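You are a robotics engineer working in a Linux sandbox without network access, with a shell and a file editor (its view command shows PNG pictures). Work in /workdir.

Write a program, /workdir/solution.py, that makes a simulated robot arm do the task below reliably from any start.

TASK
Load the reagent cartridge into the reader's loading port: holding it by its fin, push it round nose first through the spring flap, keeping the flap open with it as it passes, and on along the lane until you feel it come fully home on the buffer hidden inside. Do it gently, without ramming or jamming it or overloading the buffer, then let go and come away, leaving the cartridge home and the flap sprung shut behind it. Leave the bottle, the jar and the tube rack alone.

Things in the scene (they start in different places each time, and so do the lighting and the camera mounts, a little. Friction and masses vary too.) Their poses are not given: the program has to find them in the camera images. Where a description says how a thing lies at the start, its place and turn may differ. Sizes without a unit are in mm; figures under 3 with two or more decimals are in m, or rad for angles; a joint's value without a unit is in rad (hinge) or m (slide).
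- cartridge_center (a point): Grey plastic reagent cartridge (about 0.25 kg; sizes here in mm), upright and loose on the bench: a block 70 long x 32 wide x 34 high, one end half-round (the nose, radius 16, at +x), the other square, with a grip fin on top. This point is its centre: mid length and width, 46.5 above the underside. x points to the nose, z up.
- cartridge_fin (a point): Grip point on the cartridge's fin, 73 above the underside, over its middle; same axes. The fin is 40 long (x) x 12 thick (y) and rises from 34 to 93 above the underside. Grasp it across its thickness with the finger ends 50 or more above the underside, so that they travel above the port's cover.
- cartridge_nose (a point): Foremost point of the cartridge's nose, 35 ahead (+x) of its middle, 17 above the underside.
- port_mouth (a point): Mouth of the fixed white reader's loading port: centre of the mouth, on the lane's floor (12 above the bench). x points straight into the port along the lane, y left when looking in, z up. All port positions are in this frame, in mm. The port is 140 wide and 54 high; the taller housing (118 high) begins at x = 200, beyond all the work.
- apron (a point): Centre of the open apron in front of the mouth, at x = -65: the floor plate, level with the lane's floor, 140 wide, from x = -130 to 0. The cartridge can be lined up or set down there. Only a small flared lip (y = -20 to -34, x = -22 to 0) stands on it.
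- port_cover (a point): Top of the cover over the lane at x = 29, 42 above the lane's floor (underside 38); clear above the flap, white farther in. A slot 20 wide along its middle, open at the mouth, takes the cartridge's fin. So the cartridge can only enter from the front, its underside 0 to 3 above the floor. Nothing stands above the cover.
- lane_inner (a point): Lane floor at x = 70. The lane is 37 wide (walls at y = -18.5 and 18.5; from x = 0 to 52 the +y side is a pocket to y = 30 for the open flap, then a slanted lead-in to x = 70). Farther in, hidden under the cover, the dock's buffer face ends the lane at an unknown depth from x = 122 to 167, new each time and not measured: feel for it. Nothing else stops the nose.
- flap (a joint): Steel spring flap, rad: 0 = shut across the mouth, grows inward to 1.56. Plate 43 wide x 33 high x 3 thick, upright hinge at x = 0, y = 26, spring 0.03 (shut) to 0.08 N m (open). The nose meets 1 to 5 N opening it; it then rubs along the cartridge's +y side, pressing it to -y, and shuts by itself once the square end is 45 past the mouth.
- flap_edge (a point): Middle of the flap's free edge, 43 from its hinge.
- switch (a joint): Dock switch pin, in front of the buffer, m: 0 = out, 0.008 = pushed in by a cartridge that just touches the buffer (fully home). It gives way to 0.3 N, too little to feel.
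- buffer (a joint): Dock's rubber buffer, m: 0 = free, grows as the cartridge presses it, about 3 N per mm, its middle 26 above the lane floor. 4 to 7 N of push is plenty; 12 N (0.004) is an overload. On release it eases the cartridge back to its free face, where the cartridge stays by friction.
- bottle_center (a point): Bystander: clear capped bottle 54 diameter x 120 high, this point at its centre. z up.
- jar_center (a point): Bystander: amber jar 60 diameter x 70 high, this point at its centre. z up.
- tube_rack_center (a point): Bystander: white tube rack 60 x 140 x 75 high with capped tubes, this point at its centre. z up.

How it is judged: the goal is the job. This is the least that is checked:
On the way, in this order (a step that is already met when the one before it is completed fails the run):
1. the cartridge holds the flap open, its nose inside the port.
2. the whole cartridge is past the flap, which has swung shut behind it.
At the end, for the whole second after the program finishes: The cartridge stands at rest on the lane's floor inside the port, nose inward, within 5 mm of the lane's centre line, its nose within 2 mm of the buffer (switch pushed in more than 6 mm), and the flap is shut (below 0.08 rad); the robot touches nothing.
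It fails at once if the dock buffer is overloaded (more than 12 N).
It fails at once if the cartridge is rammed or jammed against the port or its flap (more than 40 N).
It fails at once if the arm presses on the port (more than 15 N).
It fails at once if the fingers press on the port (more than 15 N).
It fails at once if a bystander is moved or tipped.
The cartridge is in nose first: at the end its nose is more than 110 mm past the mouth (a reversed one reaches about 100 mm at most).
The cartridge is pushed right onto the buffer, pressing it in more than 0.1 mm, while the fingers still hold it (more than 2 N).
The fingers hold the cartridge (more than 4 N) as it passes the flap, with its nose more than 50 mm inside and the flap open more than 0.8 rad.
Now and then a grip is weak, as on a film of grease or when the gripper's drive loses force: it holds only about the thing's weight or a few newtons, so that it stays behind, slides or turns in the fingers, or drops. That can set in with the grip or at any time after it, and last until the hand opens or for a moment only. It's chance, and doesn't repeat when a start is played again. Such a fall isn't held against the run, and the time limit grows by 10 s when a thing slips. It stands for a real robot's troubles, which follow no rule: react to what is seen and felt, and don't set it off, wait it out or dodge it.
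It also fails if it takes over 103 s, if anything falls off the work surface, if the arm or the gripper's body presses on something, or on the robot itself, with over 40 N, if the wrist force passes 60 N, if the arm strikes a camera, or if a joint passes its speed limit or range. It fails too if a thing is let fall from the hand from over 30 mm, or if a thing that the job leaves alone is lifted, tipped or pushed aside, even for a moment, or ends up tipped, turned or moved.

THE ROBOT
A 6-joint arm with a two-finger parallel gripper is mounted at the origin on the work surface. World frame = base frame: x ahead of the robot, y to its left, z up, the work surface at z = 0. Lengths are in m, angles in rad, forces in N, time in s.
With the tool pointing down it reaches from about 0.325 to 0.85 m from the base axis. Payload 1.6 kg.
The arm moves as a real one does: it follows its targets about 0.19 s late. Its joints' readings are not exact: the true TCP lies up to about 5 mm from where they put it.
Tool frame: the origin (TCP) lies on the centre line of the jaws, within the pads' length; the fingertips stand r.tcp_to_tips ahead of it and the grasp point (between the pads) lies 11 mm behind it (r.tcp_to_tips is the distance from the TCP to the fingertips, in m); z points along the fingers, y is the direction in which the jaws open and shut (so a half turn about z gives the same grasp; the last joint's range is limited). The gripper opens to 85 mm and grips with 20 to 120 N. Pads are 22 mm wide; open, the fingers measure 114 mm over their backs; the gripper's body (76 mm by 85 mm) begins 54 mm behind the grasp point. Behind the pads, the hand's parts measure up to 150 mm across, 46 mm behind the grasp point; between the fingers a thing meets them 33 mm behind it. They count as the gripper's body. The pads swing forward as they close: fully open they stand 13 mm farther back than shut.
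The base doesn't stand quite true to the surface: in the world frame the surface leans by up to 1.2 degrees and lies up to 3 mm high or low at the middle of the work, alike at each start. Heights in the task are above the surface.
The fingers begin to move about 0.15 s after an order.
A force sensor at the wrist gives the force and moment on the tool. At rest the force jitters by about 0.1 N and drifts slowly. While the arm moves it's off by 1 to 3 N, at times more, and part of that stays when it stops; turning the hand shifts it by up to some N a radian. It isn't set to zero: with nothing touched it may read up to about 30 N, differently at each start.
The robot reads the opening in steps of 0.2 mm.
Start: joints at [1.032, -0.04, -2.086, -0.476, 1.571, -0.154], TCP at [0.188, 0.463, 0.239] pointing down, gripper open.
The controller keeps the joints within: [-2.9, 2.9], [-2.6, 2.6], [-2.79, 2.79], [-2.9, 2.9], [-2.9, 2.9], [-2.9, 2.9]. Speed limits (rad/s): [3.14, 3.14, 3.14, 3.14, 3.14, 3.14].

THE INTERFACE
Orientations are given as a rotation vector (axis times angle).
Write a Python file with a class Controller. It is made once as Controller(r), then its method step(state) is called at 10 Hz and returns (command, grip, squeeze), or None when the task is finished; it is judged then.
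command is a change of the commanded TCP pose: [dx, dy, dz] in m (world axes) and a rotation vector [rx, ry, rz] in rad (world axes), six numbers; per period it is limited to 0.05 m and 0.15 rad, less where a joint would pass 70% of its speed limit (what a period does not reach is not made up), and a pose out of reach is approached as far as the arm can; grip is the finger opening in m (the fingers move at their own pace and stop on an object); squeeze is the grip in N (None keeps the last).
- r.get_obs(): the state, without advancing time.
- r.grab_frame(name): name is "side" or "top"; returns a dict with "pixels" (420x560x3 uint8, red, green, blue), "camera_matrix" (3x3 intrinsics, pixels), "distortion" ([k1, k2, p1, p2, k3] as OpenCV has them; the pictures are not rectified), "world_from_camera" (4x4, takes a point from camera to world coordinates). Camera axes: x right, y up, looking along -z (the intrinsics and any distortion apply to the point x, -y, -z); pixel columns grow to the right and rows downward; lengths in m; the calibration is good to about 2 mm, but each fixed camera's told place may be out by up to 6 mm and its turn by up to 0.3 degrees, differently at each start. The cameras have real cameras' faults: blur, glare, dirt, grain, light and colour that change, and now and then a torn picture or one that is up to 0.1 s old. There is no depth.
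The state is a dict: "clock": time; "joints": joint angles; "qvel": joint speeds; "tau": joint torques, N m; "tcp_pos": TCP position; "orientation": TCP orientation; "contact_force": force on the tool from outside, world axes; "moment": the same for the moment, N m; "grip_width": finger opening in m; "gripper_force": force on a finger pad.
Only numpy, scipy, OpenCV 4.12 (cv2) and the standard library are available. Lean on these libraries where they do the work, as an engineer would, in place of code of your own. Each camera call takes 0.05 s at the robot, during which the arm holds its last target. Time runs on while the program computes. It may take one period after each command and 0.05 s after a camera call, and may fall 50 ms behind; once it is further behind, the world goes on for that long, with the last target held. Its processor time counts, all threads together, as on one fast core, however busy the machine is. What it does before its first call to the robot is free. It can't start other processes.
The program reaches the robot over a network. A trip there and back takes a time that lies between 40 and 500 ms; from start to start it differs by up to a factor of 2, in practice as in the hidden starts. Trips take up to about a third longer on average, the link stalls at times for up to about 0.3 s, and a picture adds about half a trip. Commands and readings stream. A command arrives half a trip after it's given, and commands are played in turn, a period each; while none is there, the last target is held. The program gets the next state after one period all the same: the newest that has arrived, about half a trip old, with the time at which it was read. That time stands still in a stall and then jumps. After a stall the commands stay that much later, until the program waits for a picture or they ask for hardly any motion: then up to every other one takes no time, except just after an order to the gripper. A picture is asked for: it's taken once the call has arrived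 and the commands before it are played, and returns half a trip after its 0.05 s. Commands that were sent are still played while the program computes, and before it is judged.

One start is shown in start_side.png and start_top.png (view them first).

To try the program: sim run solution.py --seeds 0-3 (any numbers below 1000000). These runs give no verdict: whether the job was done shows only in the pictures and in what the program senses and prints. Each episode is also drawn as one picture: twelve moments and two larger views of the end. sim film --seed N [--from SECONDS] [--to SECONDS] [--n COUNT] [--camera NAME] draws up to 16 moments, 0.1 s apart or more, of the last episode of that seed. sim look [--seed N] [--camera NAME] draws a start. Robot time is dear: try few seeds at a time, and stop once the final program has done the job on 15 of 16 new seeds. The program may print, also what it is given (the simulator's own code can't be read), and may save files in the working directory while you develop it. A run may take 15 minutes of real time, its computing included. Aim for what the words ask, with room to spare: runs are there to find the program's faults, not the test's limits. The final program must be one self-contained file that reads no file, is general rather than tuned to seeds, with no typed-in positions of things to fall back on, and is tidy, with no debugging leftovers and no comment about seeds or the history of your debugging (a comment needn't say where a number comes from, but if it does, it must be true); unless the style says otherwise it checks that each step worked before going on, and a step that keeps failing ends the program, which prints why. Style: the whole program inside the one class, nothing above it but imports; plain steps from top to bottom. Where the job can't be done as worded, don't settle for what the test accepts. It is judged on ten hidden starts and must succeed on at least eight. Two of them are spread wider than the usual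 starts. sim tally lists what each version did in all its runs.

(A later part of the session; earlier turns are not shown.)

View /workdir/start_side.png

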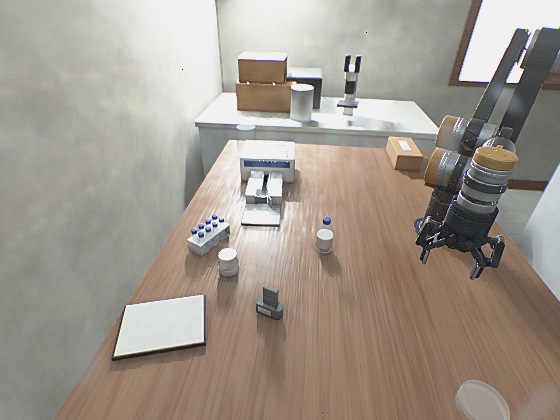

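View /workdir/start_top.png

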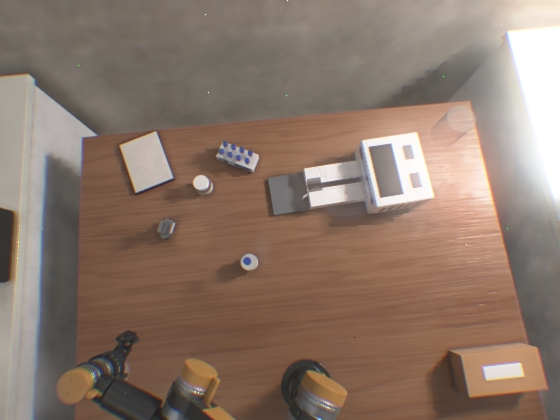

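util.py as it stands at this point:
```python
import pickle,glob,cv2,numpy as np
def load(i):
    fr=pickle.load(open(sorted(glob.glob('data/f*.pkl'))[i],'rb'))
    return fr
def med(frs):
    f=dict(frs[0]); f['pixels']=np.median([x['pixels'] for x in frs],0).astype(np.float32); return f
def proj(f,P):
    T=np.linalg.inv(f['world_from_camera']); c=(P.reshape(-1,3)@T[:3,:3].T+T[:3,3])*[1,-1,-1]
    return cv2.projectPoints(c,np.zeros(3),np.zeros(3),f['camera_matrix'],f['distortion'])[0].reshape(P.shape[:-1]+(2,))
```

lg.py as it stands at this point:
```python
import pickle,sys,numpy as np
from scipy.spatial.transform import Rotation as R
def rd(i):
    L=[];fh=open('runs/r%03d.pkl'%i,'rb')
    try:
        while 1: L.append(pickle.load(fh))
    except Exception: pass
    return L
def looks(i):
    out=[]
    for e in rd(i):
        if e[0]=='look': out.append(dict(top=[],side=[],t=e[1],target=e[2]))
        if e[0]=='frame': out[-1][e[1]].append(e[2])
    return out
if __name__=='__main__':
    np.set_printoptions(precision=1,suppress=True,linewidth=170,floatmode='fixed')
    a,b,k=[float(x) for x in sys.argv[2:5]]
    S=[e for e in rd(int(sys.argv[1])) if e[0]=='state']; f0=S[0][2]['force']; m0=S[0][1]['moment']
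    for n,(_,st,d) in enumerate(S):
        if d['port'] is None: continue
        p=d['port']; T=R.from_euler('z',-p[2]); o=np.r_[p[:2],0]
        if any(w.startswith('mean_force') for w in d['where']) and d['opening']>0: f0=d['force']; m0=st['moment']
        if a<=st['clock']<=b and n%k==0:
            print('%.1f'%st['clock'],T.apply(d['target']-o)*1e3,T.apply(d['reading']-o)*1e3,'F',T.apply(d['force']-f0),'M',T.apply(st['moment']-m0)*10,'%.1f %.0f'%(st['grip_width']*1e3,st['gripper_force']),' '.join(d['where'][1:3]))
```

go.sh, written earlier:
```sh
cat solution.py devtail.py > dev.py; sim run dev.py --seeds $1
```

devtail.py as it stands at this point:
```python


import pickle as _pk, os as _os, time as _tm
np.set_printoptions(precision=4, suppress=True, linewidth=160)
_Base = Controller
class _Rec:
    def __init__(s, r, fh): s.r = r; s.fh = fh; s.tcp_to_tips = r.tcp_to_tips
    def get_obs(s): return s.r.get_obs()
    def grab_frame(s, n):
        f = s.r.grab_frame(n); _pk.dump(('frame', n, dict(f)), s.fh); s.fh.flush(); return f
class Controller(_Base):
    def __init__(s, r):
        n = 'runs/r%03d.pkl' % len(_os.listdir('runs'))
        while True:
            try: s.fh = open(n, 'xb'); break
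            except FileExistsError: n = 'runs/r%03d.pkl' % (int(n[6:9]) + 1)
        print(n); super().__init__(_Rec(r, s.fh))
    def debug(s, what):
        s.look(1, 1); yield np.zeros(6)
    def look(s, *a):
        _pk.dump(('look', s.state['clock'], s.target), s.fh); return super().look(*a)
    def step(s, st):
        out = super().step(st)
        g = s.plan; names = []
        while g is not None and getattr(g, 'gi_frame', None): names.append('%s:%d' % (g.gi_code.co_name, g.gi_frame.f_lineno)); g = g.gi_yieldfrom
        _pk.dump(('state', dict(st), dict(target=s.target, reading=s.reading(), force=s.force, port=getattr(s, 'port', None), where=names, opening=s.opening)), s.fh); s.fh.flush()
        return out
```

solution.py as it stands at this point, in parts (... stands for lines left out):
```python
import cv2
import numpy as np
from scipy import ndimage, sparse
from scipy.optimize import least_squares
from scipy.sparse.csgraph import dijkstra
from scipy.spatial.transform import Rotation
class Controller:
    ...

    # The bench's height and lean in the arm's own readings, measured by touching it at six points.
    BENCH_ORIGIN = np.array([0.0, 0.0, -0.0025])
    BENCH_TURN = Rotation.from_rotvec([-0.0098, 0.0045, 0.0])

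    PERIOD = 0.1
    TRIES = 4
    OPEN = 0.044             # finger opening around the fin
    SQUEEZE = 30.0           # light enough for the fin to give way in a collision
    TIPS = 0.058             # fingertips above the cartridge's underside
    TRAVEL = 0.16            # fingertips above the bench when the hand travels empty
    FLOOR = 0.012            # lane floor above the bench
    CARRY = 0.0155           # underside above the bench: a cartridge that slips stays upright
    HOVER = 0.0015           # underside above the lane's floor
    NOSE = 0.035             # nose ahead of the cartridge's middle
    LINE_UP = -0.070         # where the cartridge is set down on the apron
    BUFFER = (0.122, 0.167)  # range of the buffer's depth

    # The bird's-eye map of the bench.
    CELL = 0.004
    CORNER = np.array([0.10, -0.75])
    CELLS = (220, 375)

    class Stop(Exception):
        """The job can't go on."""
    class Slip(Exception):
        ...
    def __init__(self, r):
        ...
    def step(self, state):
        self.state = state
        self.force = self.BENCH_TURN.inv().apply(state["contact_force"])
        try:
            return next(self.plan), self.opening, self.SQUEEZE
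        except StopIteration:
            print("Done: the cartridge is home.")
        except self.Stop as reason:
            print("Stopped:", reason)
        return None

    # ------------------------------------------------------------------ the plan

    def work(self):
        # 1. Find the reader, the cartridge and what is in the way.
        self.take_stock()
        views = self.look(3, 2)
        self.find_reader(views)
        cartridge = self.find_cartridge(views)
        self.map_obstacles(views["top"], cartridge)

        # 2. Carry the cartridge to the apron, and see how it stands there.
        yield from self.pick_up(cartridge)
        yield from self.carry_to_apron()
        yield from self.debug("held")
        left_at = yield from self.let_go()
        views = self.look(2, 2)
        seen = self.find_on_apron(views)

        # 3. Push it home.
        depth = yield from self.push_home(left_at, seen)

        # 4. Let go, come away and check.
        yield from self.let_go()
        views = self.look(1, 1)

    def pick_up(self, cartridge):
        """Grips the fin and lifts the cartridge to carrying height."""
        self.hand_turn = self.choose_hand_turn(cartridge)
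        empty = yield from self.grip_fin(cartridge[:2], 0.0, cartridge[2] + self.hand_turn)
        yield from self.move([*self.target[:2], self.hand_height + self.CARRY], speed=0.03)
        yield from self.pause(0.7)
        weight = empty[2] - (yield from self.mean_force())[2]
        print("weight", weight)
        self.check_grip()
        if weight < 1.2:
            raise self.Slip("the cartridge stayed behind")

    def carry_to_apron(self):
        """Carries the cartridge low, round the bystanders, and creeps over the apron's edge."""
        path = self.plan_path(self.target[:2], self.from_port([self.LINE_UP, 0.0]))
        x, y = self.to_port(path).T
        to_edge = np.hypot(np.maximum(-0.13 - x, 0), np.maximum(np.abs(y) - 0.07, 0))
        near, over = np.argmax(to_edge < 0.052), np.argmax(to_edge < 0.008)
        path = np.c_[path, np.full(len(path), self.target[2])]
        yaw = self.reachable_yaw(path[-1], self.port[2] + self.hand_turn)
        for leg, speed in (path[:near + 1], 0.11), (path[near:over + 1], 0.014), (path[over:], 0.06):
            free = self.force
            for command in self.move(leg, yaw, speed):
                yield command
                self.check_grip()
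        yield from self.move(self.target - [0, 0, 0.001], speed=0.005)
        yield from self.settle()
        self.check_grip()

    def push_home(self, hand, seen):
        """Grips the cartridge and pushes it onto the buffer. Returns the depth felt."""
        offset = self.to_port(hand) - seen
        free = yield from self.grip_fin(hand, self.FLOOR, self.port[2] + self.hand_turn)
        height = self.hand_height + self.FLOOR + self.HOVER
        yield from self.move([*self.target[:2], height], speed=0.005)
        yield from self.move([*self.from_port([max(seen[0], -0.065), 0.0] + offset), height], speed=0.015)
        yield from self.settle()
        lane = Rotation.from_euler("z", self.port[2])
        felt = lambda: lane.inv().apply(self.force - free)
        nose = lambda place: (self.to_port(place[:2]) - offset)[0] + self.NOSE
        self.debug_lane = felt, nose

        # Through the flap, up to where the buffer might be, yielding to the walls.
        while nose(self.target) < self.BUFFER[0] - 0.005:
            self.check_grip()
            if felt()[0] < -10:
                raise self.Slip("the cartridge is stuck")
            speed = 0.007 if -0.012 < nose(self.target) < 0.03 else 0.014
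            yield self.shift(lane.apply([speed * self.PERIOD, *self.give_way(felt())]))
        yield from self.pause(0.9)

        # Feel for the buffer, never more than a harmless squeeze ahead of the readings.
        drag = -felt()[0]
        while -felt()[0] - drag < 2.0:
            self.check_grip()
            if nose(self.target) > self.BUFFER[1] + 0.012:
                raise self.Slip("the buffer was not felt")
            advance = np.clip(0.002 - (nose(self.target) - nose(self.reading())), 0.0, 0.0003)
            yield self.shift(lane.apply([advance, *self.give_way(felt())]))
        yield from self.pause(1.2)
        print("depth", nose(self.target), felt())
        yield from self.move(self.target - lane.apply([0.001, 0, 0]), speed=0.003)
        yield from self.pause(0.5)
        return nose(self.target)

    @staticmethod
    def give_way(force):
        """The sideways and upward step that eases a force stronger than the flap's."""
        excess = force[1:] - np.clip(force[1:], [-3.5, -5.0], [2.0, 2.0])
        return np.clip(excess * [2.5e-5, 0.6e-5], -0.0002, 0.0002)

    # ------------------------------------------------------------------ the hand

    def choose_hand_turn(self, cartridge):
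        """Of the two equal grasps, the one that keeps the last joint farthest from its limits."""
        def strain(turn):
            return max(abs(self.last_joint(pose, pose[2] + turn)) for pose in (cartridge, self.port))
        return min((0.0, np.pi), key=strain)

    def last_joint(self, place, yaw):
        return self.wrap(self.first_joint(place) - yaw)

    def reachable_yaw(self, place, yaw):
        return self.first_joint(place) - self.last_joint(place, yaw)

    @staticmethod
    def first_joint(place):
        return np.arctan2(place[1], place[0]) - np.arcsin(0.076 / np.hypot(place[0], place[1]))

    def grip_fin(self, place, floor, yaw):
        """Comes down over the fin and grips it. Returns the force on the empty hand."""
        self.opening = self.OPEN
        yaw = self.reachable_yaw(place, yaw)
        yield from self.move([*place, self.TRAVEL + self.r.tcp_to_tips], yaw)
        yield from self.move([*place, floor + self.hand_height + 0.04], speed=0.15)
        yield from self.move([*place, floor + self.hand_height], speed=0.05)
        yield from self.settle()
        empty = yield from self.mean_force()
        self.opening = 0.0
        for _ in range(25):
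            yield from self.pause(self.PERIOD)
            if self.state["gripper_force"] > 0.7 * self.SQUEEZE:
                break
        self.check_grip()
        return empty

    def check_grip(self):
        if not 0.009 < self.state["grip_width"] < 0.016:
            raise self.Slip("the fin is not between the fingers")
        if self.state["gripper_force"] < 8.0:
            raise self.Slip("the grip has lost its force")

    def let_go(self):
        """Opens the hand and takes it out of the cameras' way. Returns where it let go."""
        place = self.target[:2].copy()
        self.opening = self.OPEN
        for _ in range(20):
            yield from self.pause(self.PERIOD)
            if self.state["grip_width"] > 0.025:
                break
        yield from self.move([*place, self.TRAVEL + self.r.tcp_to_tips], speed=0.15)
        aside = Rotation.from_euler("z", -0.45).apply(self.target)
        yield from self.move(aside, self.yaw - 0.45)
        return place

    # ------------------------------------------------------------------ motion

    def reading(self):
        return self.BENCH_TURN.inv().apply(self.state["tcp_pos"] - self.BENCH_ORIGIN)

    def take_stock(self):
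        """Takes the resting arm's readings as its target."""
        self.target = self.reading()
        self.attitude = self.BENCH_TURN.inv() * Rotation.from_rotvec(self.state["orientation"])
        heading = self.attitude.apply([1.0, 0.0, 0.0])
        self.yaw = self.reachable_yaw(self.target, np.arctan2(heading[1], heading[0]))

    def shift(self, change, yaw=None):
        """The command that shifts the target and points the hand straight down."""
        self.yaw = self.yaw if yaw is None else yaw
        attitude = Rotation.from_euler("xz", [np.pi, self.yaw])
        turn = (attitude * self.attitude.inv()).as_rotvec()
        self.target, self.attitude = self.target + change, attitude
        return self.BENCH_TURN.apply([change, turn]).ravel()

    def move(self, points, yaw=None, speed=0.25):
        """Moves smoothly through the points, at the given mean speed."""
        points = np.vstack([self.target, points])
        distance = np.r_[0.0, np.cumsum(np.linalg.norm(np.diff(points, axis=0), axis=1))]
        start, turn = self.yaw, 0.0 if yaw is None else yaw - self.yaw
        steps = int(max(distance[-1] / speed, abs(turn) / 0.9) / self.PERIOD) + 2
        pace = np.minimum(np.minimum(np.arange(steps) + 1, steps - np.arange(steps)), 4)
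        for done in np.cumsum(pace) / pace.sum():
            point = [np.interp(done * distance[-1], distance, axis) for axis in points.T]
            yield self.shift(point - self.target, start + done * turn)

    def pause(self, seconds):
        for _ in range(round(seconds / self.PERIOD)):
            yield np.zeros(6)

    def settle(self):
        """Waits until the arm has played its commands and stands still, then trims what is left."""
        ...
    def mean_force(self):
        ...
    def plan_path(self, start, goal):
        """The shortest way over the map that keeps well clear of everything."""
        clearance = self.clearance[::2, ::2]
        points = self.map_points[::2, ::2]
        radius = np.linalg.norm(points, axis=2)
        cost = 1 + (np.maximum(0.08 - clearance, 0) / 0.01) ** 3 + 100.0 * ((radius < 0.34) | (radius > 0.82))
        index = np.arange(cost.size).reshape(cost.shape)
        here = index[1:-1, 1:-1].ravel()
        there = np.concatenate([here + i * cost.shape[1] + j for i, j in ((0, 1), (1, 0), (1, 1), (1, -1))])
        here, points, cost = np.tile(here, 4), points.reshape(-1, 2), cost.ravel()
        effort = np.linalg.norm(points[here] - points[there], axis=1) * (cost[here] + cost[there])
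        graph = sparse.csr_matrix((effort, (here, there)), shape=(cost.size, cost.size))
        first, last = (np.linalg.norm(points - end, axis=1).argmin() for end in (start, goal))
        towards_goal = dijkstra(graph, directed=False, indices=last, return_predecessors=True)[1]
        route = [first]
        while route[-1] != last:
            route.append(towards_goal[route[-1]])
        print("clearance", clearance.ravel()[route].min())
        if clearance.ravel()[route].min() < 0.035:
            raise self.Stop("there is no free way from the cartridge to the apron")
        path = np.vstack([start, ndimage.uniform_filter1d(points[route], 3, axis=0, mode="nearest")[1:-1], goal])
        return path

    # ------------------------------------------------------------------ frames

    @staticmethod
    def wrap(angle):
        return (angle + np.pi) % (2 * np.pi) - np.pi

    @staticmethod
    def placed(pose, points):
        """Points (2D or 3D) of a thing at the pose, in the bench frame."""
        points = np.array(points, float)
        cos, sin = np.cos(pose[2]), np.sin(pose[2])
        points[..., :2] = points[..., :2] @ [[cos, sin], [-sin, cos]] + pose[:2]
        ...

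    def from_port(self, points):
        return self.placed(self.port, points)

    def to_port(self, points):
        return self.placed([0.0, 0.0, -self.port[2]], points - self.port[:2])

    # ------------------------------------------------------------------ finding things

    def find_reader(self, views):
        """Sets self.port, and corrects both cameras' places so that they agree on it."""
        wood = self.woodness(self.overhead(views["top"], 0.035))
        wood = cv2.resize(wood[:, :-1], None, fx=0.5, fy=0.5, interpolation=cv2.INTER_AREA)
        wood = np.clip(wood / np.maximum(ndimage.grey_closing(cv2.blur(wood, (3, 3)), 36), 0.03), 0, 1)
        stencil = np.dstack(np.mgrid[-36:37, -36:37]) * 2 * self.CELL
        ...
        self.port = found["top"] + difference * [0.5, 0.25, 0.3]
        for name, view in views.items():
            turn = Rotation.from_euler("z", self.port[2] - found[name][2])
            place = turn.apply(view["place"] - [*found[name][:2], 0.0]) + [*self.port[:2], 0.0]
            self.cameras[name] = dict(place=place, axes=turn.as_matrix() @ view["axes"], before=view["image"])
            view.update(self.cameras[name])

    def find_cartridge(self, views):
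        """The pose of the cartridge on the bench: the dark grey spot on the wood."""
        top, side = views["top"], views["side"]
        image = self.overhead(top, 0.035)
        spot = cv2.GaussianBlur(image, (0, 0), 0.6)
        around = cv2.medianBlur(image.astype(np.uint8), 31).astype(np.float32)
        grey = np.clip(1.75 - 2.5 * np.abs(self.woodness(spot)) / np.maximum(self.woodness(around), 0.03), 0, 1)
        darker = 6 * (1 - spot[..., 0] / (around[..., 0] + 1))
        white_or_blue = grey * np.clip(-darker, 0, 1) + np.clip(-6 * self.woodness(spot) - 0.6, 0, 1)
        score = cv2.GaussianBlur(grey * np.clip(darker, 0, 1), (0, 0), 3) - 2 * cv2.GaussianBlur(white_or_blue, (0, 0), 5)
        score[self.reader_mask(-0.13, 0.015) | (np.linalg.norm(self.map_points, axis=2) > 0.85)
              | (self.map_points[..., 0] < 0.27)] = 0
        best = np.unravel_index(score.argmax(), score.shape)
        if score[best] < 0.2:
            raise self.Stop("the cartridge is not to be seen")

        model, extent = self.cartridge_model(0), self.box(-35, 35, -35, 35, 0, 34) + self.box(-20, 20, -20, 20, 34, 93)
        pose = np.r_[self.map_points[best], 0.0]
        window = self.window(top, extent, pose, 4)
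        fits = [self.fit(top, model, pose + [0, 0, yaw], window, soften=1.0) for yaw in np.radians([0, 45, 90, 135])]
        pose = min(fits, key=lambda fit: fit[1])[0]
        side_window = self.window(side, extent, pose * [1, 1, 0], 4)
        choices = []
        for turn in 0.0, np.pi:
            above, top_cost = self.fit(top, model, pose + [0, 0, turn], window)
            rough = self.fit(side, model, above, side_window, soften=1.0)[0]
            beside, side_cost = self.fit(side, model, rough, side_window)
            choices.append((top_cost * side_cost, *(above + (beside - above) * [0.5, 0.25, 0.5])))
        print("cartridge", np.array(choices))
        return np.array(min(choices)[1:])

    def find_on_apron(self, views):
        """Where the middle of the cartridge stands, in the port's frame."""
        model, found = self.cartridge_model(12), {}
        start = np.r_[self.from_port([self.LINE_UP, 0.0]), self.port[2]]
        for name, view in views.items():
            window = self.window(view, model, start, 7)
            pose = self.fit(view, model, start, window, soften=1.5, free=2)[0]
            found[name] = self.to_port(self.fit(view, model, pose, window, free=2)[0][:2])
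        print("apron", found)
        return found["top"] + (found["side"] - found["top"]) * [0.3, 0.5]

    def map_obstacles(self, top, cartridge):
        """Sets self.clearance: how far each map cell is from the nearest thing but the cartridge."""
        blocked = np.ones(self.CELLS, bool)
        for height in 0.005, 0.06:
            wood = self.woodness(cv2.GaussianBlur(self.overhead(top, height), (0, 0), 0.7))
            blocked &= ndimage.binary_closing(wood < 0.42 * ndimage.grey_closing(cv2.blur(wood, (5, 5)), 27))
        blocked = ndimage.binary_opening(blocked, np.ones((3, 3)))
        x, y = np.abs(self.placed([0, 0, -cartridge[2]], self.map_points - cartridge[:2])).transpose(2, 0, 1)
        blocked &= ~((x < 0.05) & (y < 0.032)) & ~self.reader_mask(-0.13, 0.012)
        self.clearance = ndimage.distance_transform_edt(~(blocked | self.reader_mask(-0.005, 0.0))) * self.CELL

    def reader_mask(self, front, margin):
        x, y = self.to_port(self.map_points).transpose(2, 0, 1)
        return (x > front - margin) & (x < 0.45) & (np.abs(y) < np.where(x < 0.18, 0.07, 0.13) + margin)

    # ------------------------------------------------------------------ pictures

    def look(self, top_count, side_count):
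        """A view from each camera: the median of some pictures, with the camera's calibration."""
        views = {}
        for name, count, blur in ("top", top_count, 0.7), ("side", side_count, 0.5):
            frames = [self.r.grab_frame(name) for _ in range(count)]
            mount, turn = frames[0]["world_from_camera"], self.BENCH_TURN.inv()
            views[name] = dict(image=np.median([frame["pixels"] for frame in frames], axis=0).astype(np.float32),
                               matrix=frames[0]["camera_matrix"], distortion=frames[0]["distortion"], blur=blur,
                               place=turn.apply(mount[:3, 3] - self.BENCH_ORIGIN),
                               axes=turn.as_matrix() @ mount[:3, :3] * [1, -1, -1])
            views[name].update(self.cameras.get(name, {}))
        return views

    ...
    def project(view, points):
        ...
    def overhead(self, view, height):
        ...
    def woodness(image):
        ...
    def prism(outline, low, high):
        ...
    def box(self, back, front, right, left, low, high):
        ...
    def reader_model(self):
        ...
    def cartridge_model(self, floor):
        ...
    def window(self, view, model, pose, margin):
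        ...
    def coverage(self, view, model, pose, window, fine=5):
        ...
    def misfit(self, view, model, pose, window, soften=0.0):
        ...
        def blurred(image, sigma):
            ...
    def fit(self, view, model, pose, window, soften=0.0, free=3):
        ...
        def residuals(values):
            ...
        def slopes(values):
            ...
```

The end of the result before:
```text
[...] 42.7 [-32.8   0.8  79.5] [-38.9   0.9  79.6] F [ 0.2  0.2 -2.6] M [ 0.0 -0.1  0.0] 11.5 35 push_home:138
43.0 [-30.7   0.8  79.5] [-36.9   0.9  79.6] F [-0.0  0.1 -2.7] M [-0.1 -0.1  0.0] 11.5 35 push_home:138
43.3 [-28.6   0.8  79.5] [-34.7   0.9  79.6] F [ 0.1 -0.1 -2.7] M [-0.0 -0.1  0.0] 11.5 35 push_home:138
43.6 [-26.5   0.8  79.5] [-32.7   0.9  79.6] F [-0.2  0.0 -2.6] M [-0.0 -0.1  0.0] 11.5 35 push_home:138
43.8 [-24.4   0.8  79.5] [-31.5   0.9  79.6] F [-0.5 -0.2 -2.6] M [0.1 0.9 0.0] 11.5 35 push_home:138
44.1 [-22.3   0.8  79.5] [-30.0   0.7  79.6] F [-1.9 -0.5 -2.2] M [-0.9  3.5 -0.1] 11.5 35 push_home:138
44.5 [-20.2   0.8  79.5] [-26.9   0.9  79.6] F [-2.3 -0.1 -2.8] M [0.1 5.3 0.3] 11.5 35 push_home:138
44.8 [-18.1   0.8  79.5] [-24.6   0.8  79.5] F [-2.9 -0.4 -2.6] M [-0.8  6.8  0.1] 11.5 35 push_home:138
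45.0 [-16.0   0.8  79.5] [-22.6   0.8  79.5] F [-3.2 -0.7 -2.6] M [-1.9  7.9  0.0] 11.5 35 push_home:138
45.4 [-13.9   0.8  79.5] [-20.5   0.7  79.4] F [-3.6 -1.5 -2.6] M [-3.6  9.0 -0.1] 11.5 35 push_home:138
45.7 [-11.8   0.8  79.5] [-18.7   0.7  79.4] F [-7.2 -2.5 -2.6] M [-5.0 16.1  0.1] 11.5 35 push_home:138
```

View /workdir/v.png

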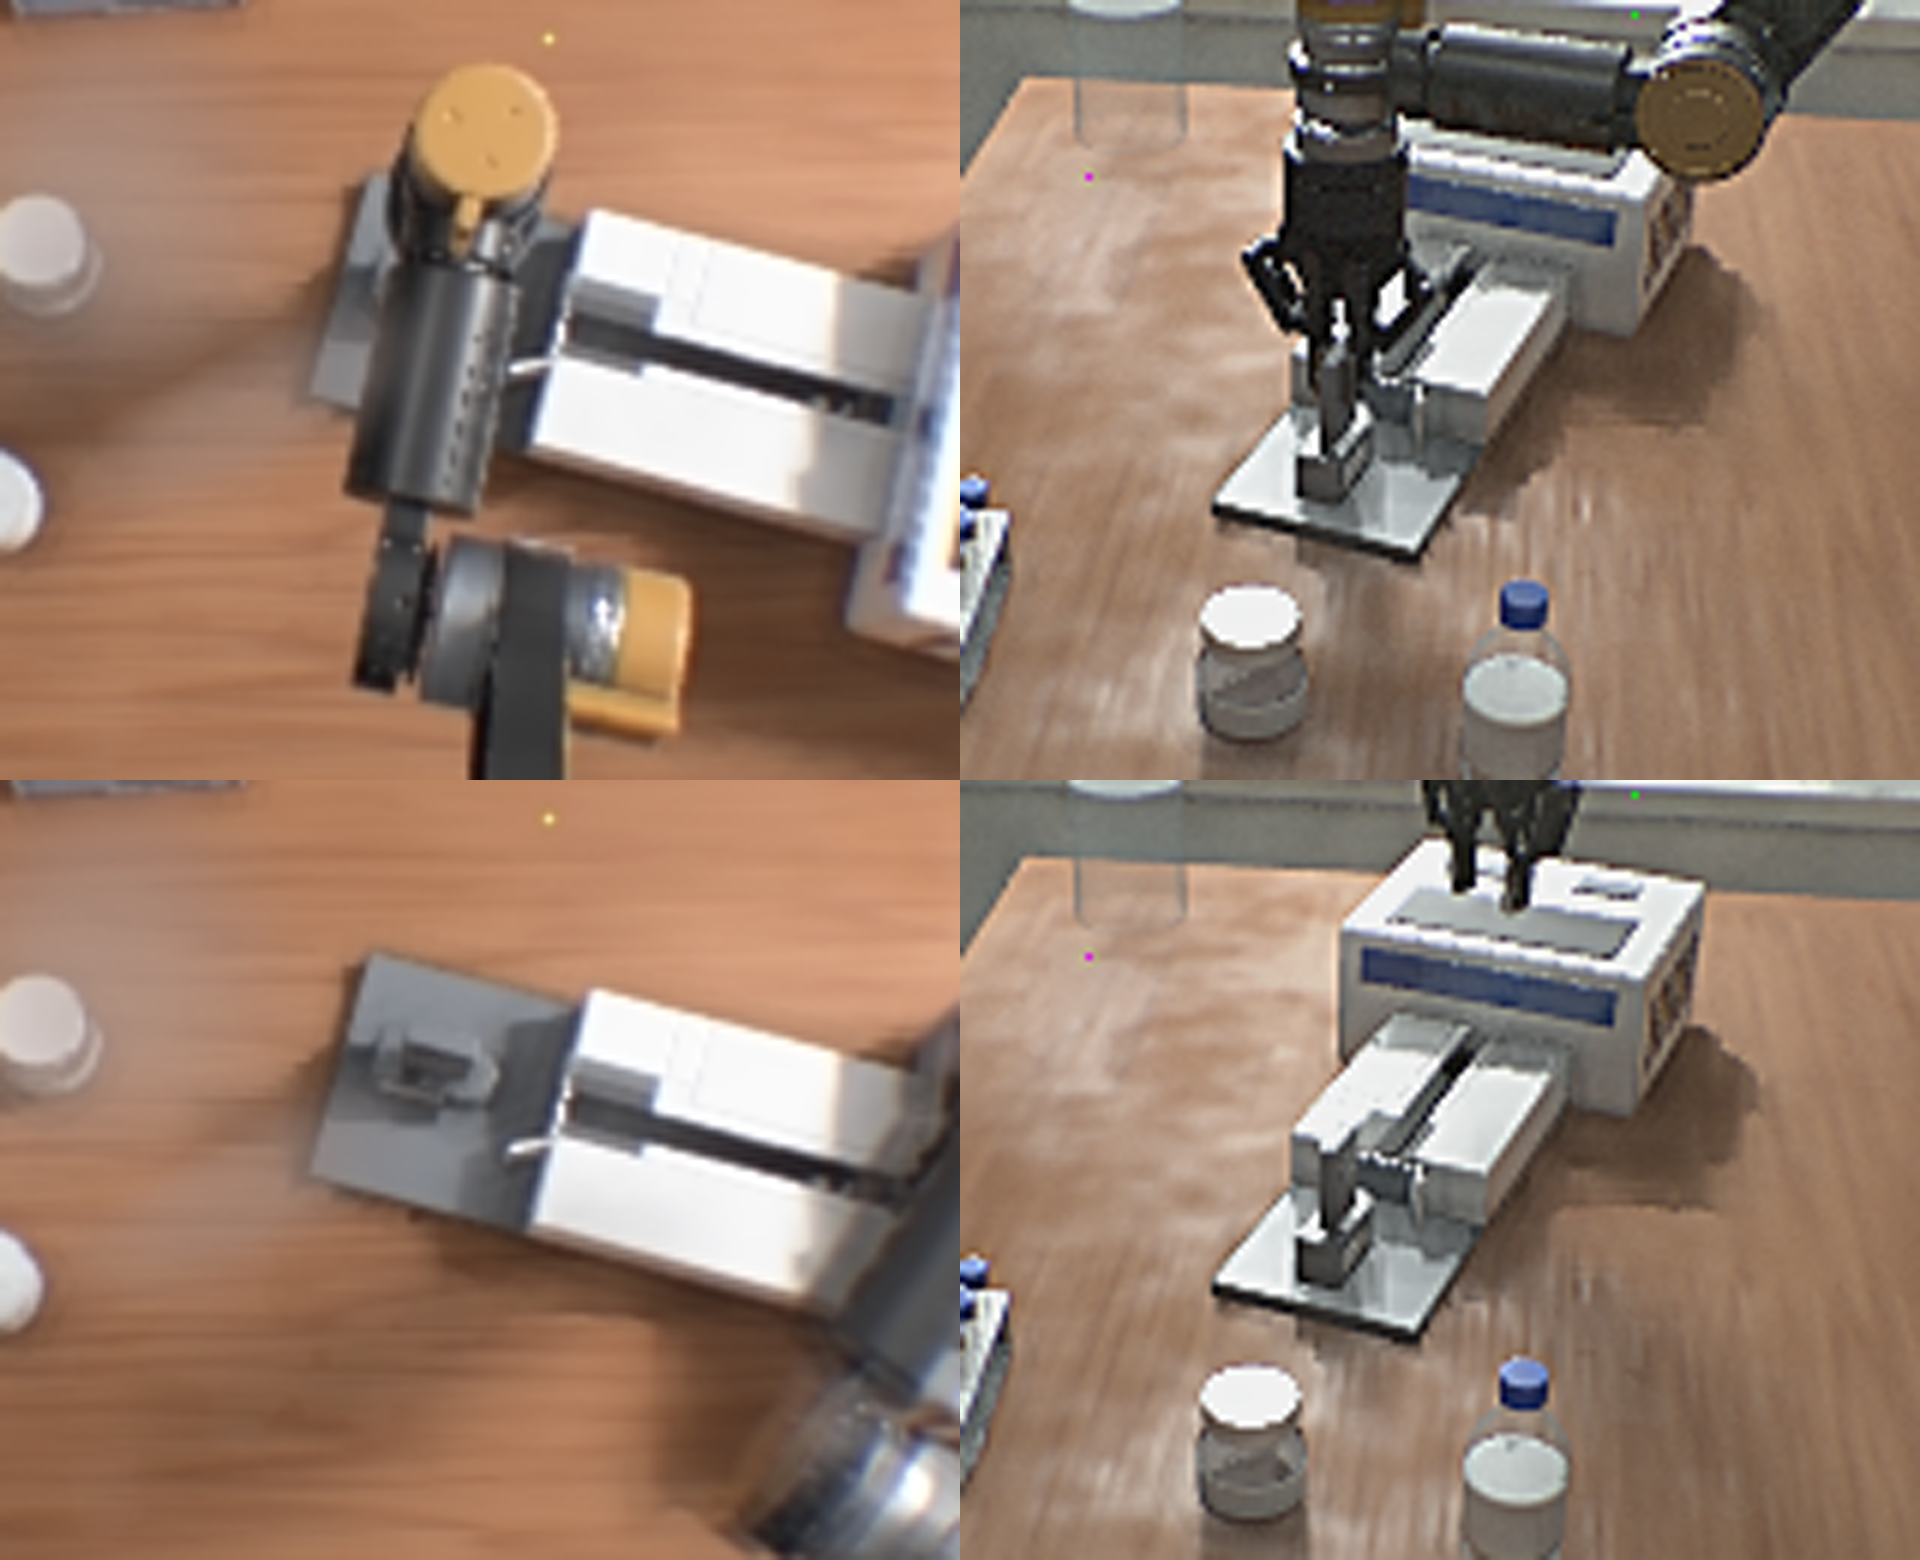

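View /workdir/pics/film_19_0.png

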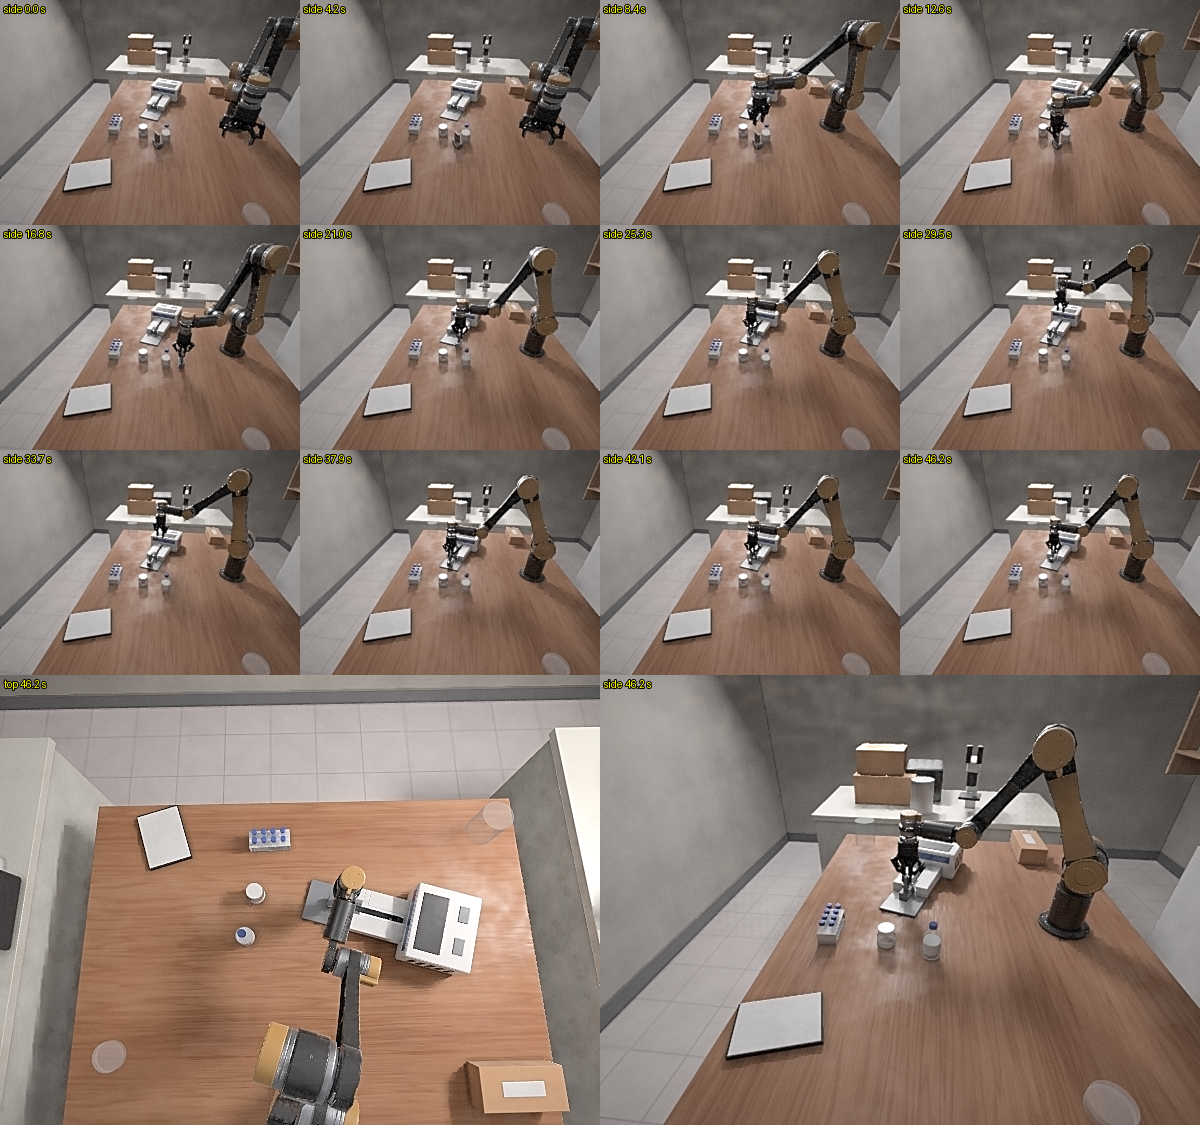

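```bash
cd /workdir; sim tally | tail -4; cat > off.py <<'E'
import numpy as np, cv2, importlib, solution, io, contextlib
from util import load
from lg import looks
np.set_printoptions(precision=4,suppress=True,linewidth=170)
class FR:
    tcp_to_tips=.008
    def set(s,fr): s.q={k:list(fr[k]) for k in('top','side')}
    def grab_frame(s,n):
        f=s.q[n].pop(0); s.q[n].append(f); return f
def ctl(fr,C=solution.Controller):
    r=FR(); r.set(fr); c=C(r); return c,r
E
cat > t4.py <<'E'
from off import *
for i in range(14):
    c,r=ctl(load(i))
    with contextlib.redirect_stdout(io.StringIO()):
        v=c.look(3,2); c.find_reader(v); p=c.find_cartridge(v); c.map_obstacles(v['top'],p)
    ij=np.rint((p[:2]-c.CORNER)/c.CELL).astype(int)
    print(i,p,c.clearance[tuple(ij)],c.to_port(p[:2]))
E
python3 t4.py; sim film --seed 0 --from 9.5 --to 15 --n 4 --camera side
```

```text
version 5, touch.py: 1 runs, on seeds 0; peak wrist force 38 N, highest fall 0 mm, largest shift of a thing to be left alone 0 mm
version 6, touch.py: 1 runs, on seeds 1; peak wrist force 25 N, highest fall 0 mm, largest shift of a thing to be left alone 0 mm
version 7, dev.py: 1 runs, on seeds 0; peak wrist force 14 N, highest fall 1 mm, largest shift of a thing to be left alone 0 mm
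The program as it stands hasn't run.
0 [0.6196 0.285  5.5241] 0.08207313811473277 [-0.3538  0.2232]
1 [0.5097 0.26   5.3838] 0.042520583250938604 [-0.3525 -0.1496]
2 [0.5648 0.2235 4.1964] 0.05059644256269407 [-0.3284 -0.0157]
3 [0.4297 0.0815 5.5477] 0.20505608988762075 [-0.2492 -0.1433]
4 [0.5291 0.217  5.6117] 0.13682105101189657 [-0.2157  0.0035]
5 [0.5433 0.2327 3.9522] 0.07515317691222374 [-0.4188 -0.0077]
6 [0.4133 0.1625 1.2613] 0.15393505123915086 [-0.2194 -0.1211]
7 [0.4614 0.1366 1.2861] 0.16861791126686393 [-0.2387 -0.1789]
8 [0.4867 0.2824 1.6824] 0.0905096679918781 [-0.2796 -0.0782]
9 [0.4866 0.1849 4.8313] 0.09234717104492157 [-0.198  -0.0395]
10 [0.446  0.4406 5.2795] 0.2178072542409917 [-0.5777 -0.1931]
11 [0.5982 0.1352 2.043 ] 0.12880993750483694 [-0.2771 -0.0137]
12 [0.5073 0.283  2.9478] 0.057688820407423826 [-0.3649 -0.1773]
13 [0.5972 0.2521 5.4431] 0.08409518416651456 [-0.389  -0.0323]
picture: /workdir/pics/part_0_0.png
```

```bash
cd /workdir; python3 - <<'E'
s=open('solution.py').read()
a=s.index("    # ------------------------------------------------------------------ the plan"); b=s.index("    # ------------------------------------------------------------------ the hand")
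s=s[:a]+'''    # ------------------------------------------------------------------ the plan

    def work(self):
        # 1. Find the reader, the cartridge and what is in the way.
        self.take_stock()
        views = self.look(top=3, side=2)
        self.find_reader(views)
        cartridge, floor = self.find_on_bench(views), 0.0
        if cartridge is None:
            raise self.Stop("the cartridge is not to be seen")
        self.map_obstacles(views["top"], cartridge)

        # 2. Carry the cartridge to the apron and line it up. If it slips, find it and start again.
        for _ in range(self.TRIES):
            try:
                yield from self.pick_up(cartridge, floor)
                yield from self.carry_to_apron()
                yield from self.line_up()
                break
            except self.Slip as trouble:
                print(f"{self.state['clock']:.0f} s, on the way to the apron: {trouble}")
                cartridge, floor = yield from self.find_again()
        else:
            raise self.Stop("the cartridge could not be brought to the apron")

        # 3. Push it home, let go, and see that it stands where the buffer was felt.
        for _ in range(self.TRIES):
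            try:
                yield from self.push_through_flap()
                felt = yield from self.push_onto_buffer()
            except self.Slip as trouble:
                print(f"{self.state['clock']:.0f} s, in the port: {trouble}")
                felt = None
            yield from self.let_go()
            seen = self.find_in_lane()
            print("felt, seen", felt, seen)
            if felt is not None and abs(seen - felt) < 0.008:
                return
            yield from self.grip_in_lane(seen)
        raise self.Stop("the cartridge could not be pushed home")

    def pick_up(self, cartridge, floor):
        """Grips the fin, lifts the cartridge to carrying height and feels for its weight."""
        self.hand_turn = self.choose_hand_turn(cartridge)
        place = cartridge[:2] + self.elbow_room(cartridge[:2])
        yield from self.come_over(place, floor, cartridge[2] + self.hand_turn)
        yield from self.grip()
        self.check_grip()
        yield from self.move([*place, self.hand_height + self.CARRY], speed=0.03)
        yield from self.pause(0.7)
        yield from self.check_weight()

    def carry_to_apron(self):
        """Carries the cartridge low, round the bystanders, and creeps over the apron's edge."""
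        path, clearance = self.plan_path(self.target[:2], self.from_port([self.LINE_UP, 0.0]))
        near, over = np.argmax(self.off_apron(path) < 0.052), np.argmax(self.off_apron(path) < 0.008)
        clear = min(np.argmax(clearance > 0.06), near)
        path = np.c_[path, np.full(len(path), self.target[2])]
        yaw = self.reachable_yaw(path[-1], self.port[2] + self.hand_turn)
        early_yaw = yaw if clearance[clear] > 0.05 else None
        yield from self.carry(path[:clear + 1], None, speed=0.06, limit=4.0)
        yield from self.carry(path[clear:near + 1], early_yaw, speed=0.12, limit=6.0)
        try:
            yield from self.carry(path[near:over + 1], None, speed=0.016, limit=4.0)
        except self.Slip:
            yield from self.move(path[near], speed=0.06)
            yield from self.pause(0.4)
            raise
        yield from self.carry(path[over:], yaw, speed=0.07, limit=6.0)

    def carry(self, points, yaw, speed, limit):
        """A move that ends if the grip fails or the force changes by more than the limit within a second."""
        forces = []
        for command in self.move(points, yaw, speed):
            yield command
            self.check_grip()
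            forces.append(self.force)
            if np.linalg.norm(self.force - np.median(forces[-20:], axis=0)) > limit:
                raise self.Slip("the cartridge has run into something")

    def line_up(self):
        """Stands the cartridge flat on the apron, so that its height in the hand is exact, and aims it."""
        place = self.target[:2]
        yield from self.pause(0.3)
        self.check_grip()
        yield from self.open_hand(0.026)
        yield from self.move([*place, self.hand_height + self.FLOOR], speed=0.02)
        yield from self.settle()
        yield from self.grip()
        self.check_grip()
        yield from self.hover()
        yield from self.pause(0.3)
        self.offset = self.to_port(place) - self.find_on_apron(self.look(side=2)["side"])
        yield from self.check_weight()
        yield from self.move(self.in_lane(-0.03), speed=0.015)

    def push_through_flap(self):
        """Pushes on to just short of where the buffer might be, yielding to the lip and the walls."""
        blocked = 0
        while self.depth(self.target) < self.BUFFER[0] - 0.006:
            self.check_grip()
            depth, force = self.depth(self.reading()), self.felt()
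            if force[0] < -7.5:
                # The fin has met the cover beside the slot, unless the lip pushes the nose the other way.
                blocked += 1
                print("blocked", depth, force)
                yield from self.move(self.in_lane(depth - 0.008), speed=0.03)
                if blocked > 3:
                    raise self.Slip("the cartridge is stuck")
                self.offset[1] += 0.002 if force[1] > 1.0 else -0.0035 if depth < 0.025 else 0.0
                yield from self.move(self.in_lane(depth - 0.008), speed=0.01)
                yield from self.pause(0.6)
            else:
                speed = 0.008 if -0.015 < self.depth(self.target) < 0.028 else 0.016
                yield self.advance(speed * self.PERIOD, side_forces=(-3.5, 1.5))
        yield from self.pause(0.9)

    def push_onto_buffer(self):
        """Feels along the lane until the buffer pushes back firmly. Returns the buffer's depth."""
        drag = np.clip(-self.felt()[0], 0.0, 2.0)
        for _ in range(3):
            # The target never leads the readings by more than the buffer can take, however late they are.
            while -self.felt()[0] < drag + 2.0:
                self.check_grip()
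                if self.depth(self.target) > self.BUFFER[1] + 0.012:
                    raise self.Slip("the buffer was not felt")
                lead = self.depth(self.target) - self.depth(self.reading())
                yield self.advance(np.clip(self.LEAD - lead, 0.0, 0.0004), side_forces=(-1.5, 1.5))
            yield from self.pause(1.0)
            push = -self.felt()[0] - drag
            print("push", self.depth(self.target), self.felt(), drag)
            self.check_grip()
            if push > 3.5:
                depth = self.depth(self.target) - 0.002
                yield from self.move(self.in_lane(depth), speed=0.005)
                yield from self.pause(0.3)
                return depth
            yield self.advance(0.001, side_forces=(-1.5, 1.5))
            yield from self.pause(0.9)
        raise self.Slip("the fingers slide instead of pressing the buffer")

    def find_again(self):
        """Lets go of a cartridge that slipped on the way. Returns its pose and the height it stands at."""
        yield from self.let_go()
        yield from self.move(Rotation.from_euler("z", -0.45).apply(self.target), self.yaw - 0.45)
        views = self.look(top=2, side=1)
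        cartridge = self.find_on_bench(views)
        if cartridge is not None:
            return cartridge, 0.0
        return self.search_apron(views["side"]), self.FLOOR

    def grip_in_lane(self, depth):
        yield from self.come_over(self.in_lane(depth)[:2], self.FLOOR, self.yaw)
        yield from self.grip()
        yield from self.hover()

    # ------------------------------------------------------------------ in the lane

    def in_lane(self, depth):
        """The hand's target for the cartridge on the lane's centre line with its nose at the depth."""
        return np.r_[self.from_port(self.offset + [depth - self.NOSE, 0.0]), self.target[2]]

    def depth(self, hand):
        return self.to_port(hand[:2])[0] - self.offset[0] + self.NOSE

    def felt(self):
        """The force on the cartridge in the port's frame, its weight included."""
        return self.placed([0.0, 0.0, -self.port[2]], self.force - self.empty_force)

    def advance(self, distance, side_forces):
        """A step along the lane, giving way to side forces outside the range and to floor and cover."""
        force = self.felt()[1:]
        excess = force - np.clip(force, [side_forces[0], -5.5], [side_forces[1], 1.0])
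        sideways, up = np.clip(excess * [4e-5, 1e-5], -0.0003, 0.0003)
        self.offset[1] += sideways
        return self.shift(self.placed([0.0, 0.0, self.port[2]], [distance, sideways, up]))

    def hover(self):
        yield from self.move([*self.target[:2], self.hand_height + self.FLOOR + self.HOVER], speed=0.01)

'''+s[b:]
a=s.index("    def grip_fin("); b=s.index("    # ------------------------------------------------------------------ motion")
s=s[:a]+'''    def come_over(self, place, floor, yaw):
        """Brings the open fingers down on either side of a fin."""
        self.opening = self.OPEN
        yield from self.move([*place, self.TRAVEL], self.reachable_yaw(place, yaw))
        yield from self.move([*place, floor + self.hand_height + 0.035], speed=0.15)
        before = self.force
        for command in self.move([*place, floor + self.hand_height], speed=0.04):
            yield command
        yield from self.settle()

    def grip(self):
        self.empty_force = yield from self.mean_force()
        self.opening = 0.0
        for _ in range(18):
            yield from self.pause(self.PERIOD)
            if self.state["gripper_force"] > 0.7 * self.SQUEEZE:
                break

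    def check_grip(self):
        if not 0.009 < self.state["grip_width"] < 0.016:
            raise self.Slip("the fin is not between the fingers")
        if self.state["gripper_force"] < 8.0:
            raise self.Slip("the grip has lost its force")

    def check_weight(self):
        weight = self.empty_force[2] - (yield from self.mean_force())[2]
        print("weight", weight)
        self.check_grip()
        if weight < 1.2:
            raise self.Slip("the cartridge did not come up with the hand")

    def open_hand(self, opening):
        self.opening = opening
        for _ in range(25):
            yield from self.pause(self.PERIOD)
            if self.state["grip_width"] > opening - 0.004:
                return
        raise self.Stop("the hand does not open")

    def let_go(self):
        yield from self.open_hand(self.OPEN)
        yield from self.move([*self.target[:2], self.TRAVEL], speed=0.15)

'''+s[b:]
s=s.replace('''        print("clearance", clearance.ravel()[route].min())
        if clearance.ravel()[route].min() < 0.035:
            raise self.Stop("there is no free way from the cartridge to the apron")
        path = np.vstack([start, ndimage.uniform_filter1d(points[route], 3, axis=0, mode="nearest")[1:-1], goal])
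        return path
''','''        path = np.vstack([start, ndimage.uniform_filter1d(points[route], 3, axis=0, mode="nearest")[1:-1], goal])
        clearance = self.clearance_at(path)
        print("clearance", clearance[0], clearance.min())
        if clearance.min() < min(0.04, clearance[0] - 0.004):
            raise self.Stop("there is no free way from the cartridge to the apron")
        return path, clearance

    def clearance_at(self, points):
        return ndimage.map_coordinates(self.clearance, ((points - self.CORNER) / self.CELL).T, order=1, mode="nearest")

    def elbow_room(self, place):
        """A small shift of the grasp away from a bystander that stands close."""
        slope = (self.clearance_at(place + 0.005 * np.eye(2)) - self.clearance_at(place - 0.005 * np.eye(2))) / 0.01
        return slope * np.clip(0.2 * (0.06 - self.clearance_at(place[None])), 0.0, 0.004)
''')
s=s.replace('''    # ------------------------------------------------------------------ finding things
''','''    def off_apron(self, points):
        x, y = self.to_port(points).T
        return np.hypot(np.maximum(-0.13 - x, 0), np.maximum(np.abs(y) - 0.07, 0))

    # ------------------------------------------------------------------ finding things
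''')
s=s.replace("def find_cartridge(","def find_on_bench(").replace('''            raise self.Stop("the cartridge is not to be seen")

        model''','''            return None

        model''')
a=s.index("    def find_on_apron("); b=s.index("    def map_obstacles(")
s=s[:a]+'''    def find_on_apron(self, side):
        """Where the middle of the held cartridge is, in the port's frame."""
        model, steps = self.cartridge_model(13.5), np.arange(-0.012, 0.013, 0.004)
        poses = [np.r_[self.from_port([self.LINE_UP + x, y]), self.port[2]] for x in steps for y in steps]
        window = self.window(side, self.box(-35, 35, -16, 16, 12, 46), poses[len(poses) // 2], 6)
        pose = min(poses, key=lambda pose: np.abs(self.misfit(side, model, pose, window)).sum())
        seen = self.to_port(self.fit(side, model, pose, window, free=2)[0][:2])
        print("apron", seen)
        return seen

    def find_in_lane(self):
        """The depth of the nose of the cartridge just let go, from what shows of it above the cover."""
        side = self.look(side=2)["side"]
        model = self.cartridge_model(12)

        def showing(depth):
            faces = [face + [depth - self.NOSE, 0.0, 0.0] for face in model]
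            if depth > 0.0:
                faces = faces[-5:]
                for face in faces:
                    face[:, 2] = np.maximum(face[:, 2], 0.054)
            return faces

        depths = np.arange(-0.07, 0.012, 0.002) + self.depth(self.target)
        window = self.window(side, showing(depths[0]) + showing(depths[-1]), self.port, 4)
        costs = [np.abs(self.misfit(side, showing(depth), self.port, window)).sum() for depth in depths]
        return depths[np.argmin(costs)]

'''+s[b:]
s=s.replace('''    def look(self, top_count, side_count):''','''    def look(self, top=0, side=0):''')
s=s.replace('''("top", top_count, 0.7), ("side", side_count, 0.5):
''','''("top", top, 0.7), ("side", side, 0.5):
            if not count:
                continue
''')
s=s.replace("OPEN = 0.044 ","OPEN = 0.038 ").replace("TIPS = 0.058 ","TIPS = 0.061 ").replace("TRAVEL = 0.16            # fingertips above the bench when the hand travels empty","TRAVEL = 0.17            # TCP above the bench when the hand travels empty")
s=s.replace("    BUFFER = (0.122, 0.167)  # range of the buffer's depth\n","    BUFFER = (0.122, 0.167)  # range of the buffer's depth\n    LEAD = 0.0024            # how far the target may lead the readings near the buffer\n")
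open('solution.py','w').write(s)
d=open('devtail.py').read()
d=d.replace("def look(s, *a):","def look(s, *a, **k):").replace("super().look(*a)","super().look(*a, **k)")
d=d.replace("port=getattr(s, 'port', None),","port=getattr(s, 'port', None), offset=np.copy(getattr(s, 'offset', [0, 0])),")
open('devtail.py','w').write(d)
E
sh go.sh 0-2
```

```text
seed 0: ran (65.29 s, 0.82 s of it while the program computed)
  peaks (forces smoothed over 0.04 s; joint_speed as a share of its limit): {'wrist_N': 5.84, 'joint_speed': 0.21}
  printed:
    runs/r003.pkl
    reader [ 0.5548 -0.1217  4.4211] [-6.7153  2.154  -6.1663]
    cartridge [[4.7062e+09 5.0965e-01 2.6010e-01 2.2354e+00]
     [3.5746e+09 5.0979e-01 2.6000e-01 5.3815e+00]]
    trim [-0.0527 -0.5953 -1.4528]
    weight 2.62959689744157
    clearance 0.04815139777558982 0.04815139777558982
    trim [-0.0903  0.1087 -0.0364]
    apron [-0.0737  0.0035]
    weight 2.413509953908627
    push 0.16034854661142764 [-5.7625 -0.0822 -0.8943] 0.0
    felt, seen 0.15834854661142764 0.15634854661142772
    Done: the cartridge is home.
seed 1: ran (50.11 s, 0.88 s of it while the program computed)
  peaks (forces smoothed over 0.04 s; joint_speed as a share of its limit): {'wrist_N': 5.8, 'joint_speed': 0.22}
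  printed:
    runs/r001.pkl
    reader [ 0.5165 -0.118   5.0305] [  3.589  -11.2165  -3.6296]
    cartridge [[9.8021e+08 6.1893e-01 2.8560e-01 2.3943e+00]
     [4.0959e+08 6.1969e-01 2.8465e-01 5.5069e+00]]
    trim [-0.0763 -0.5946 -1.4988]
    weight 3.334756423132684
    clearance 0.0830992075376371 0.06555214622353651
    trim [0.0173 0.0629 0.0458]
    apron [-0.0722  0.0023]
    weight 3.048366508793799
    push 0.13812123265907297 [-5.595   0.2965 -1.1298] 0.0
    felt, seen 0.13612123265907297 0.14012123265907303
    Done: the cartridge is home.
seed 2: ran (55.87 s, 0.7 s of it while the program computed)
  peaks (forces smoothed over 0.04 s; joint_speed as a share of its limit): {'wrist_N': 6.02, 'joint_speed': 0.21}
  printed:
    runs/r002.pkl
    reader [ 0.4496 -0.1768  4.4698] [ 1.3498  4.7773 -1.7119]
    cartridge [[2.1685e+09 5.4561e-01 2.3260e-01 6.9147e-01]
     [1.7077e+09 5.4382e-01 2.3308e-01 3.9474e+00]]
    trim [-0.0902 -0.5696 -1.4803]
    weight 3.25982964466301
    clearance 0.07591428874427995 0.06524613094801576
    trim [0.013  0.0424 0.0272]
    apron [-0.063   0.0096]
    weight 3.0555285156643874
    push 0.15045268877987264 [-6.2484 -0.0198 -0.8112] 0.1435938623407957
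    felt, seen 0.14845268877987264 0.14645268877987266
    Done: the cartridge is home.
seed 0 drawn, picture: /workdir/pics/film_22_0.png
seed 1 drawn, picture: /workdir/pics/film_22_1.png
seed 2 drawn, picture: /workdir/pics/film_22_2.png
3 run
```

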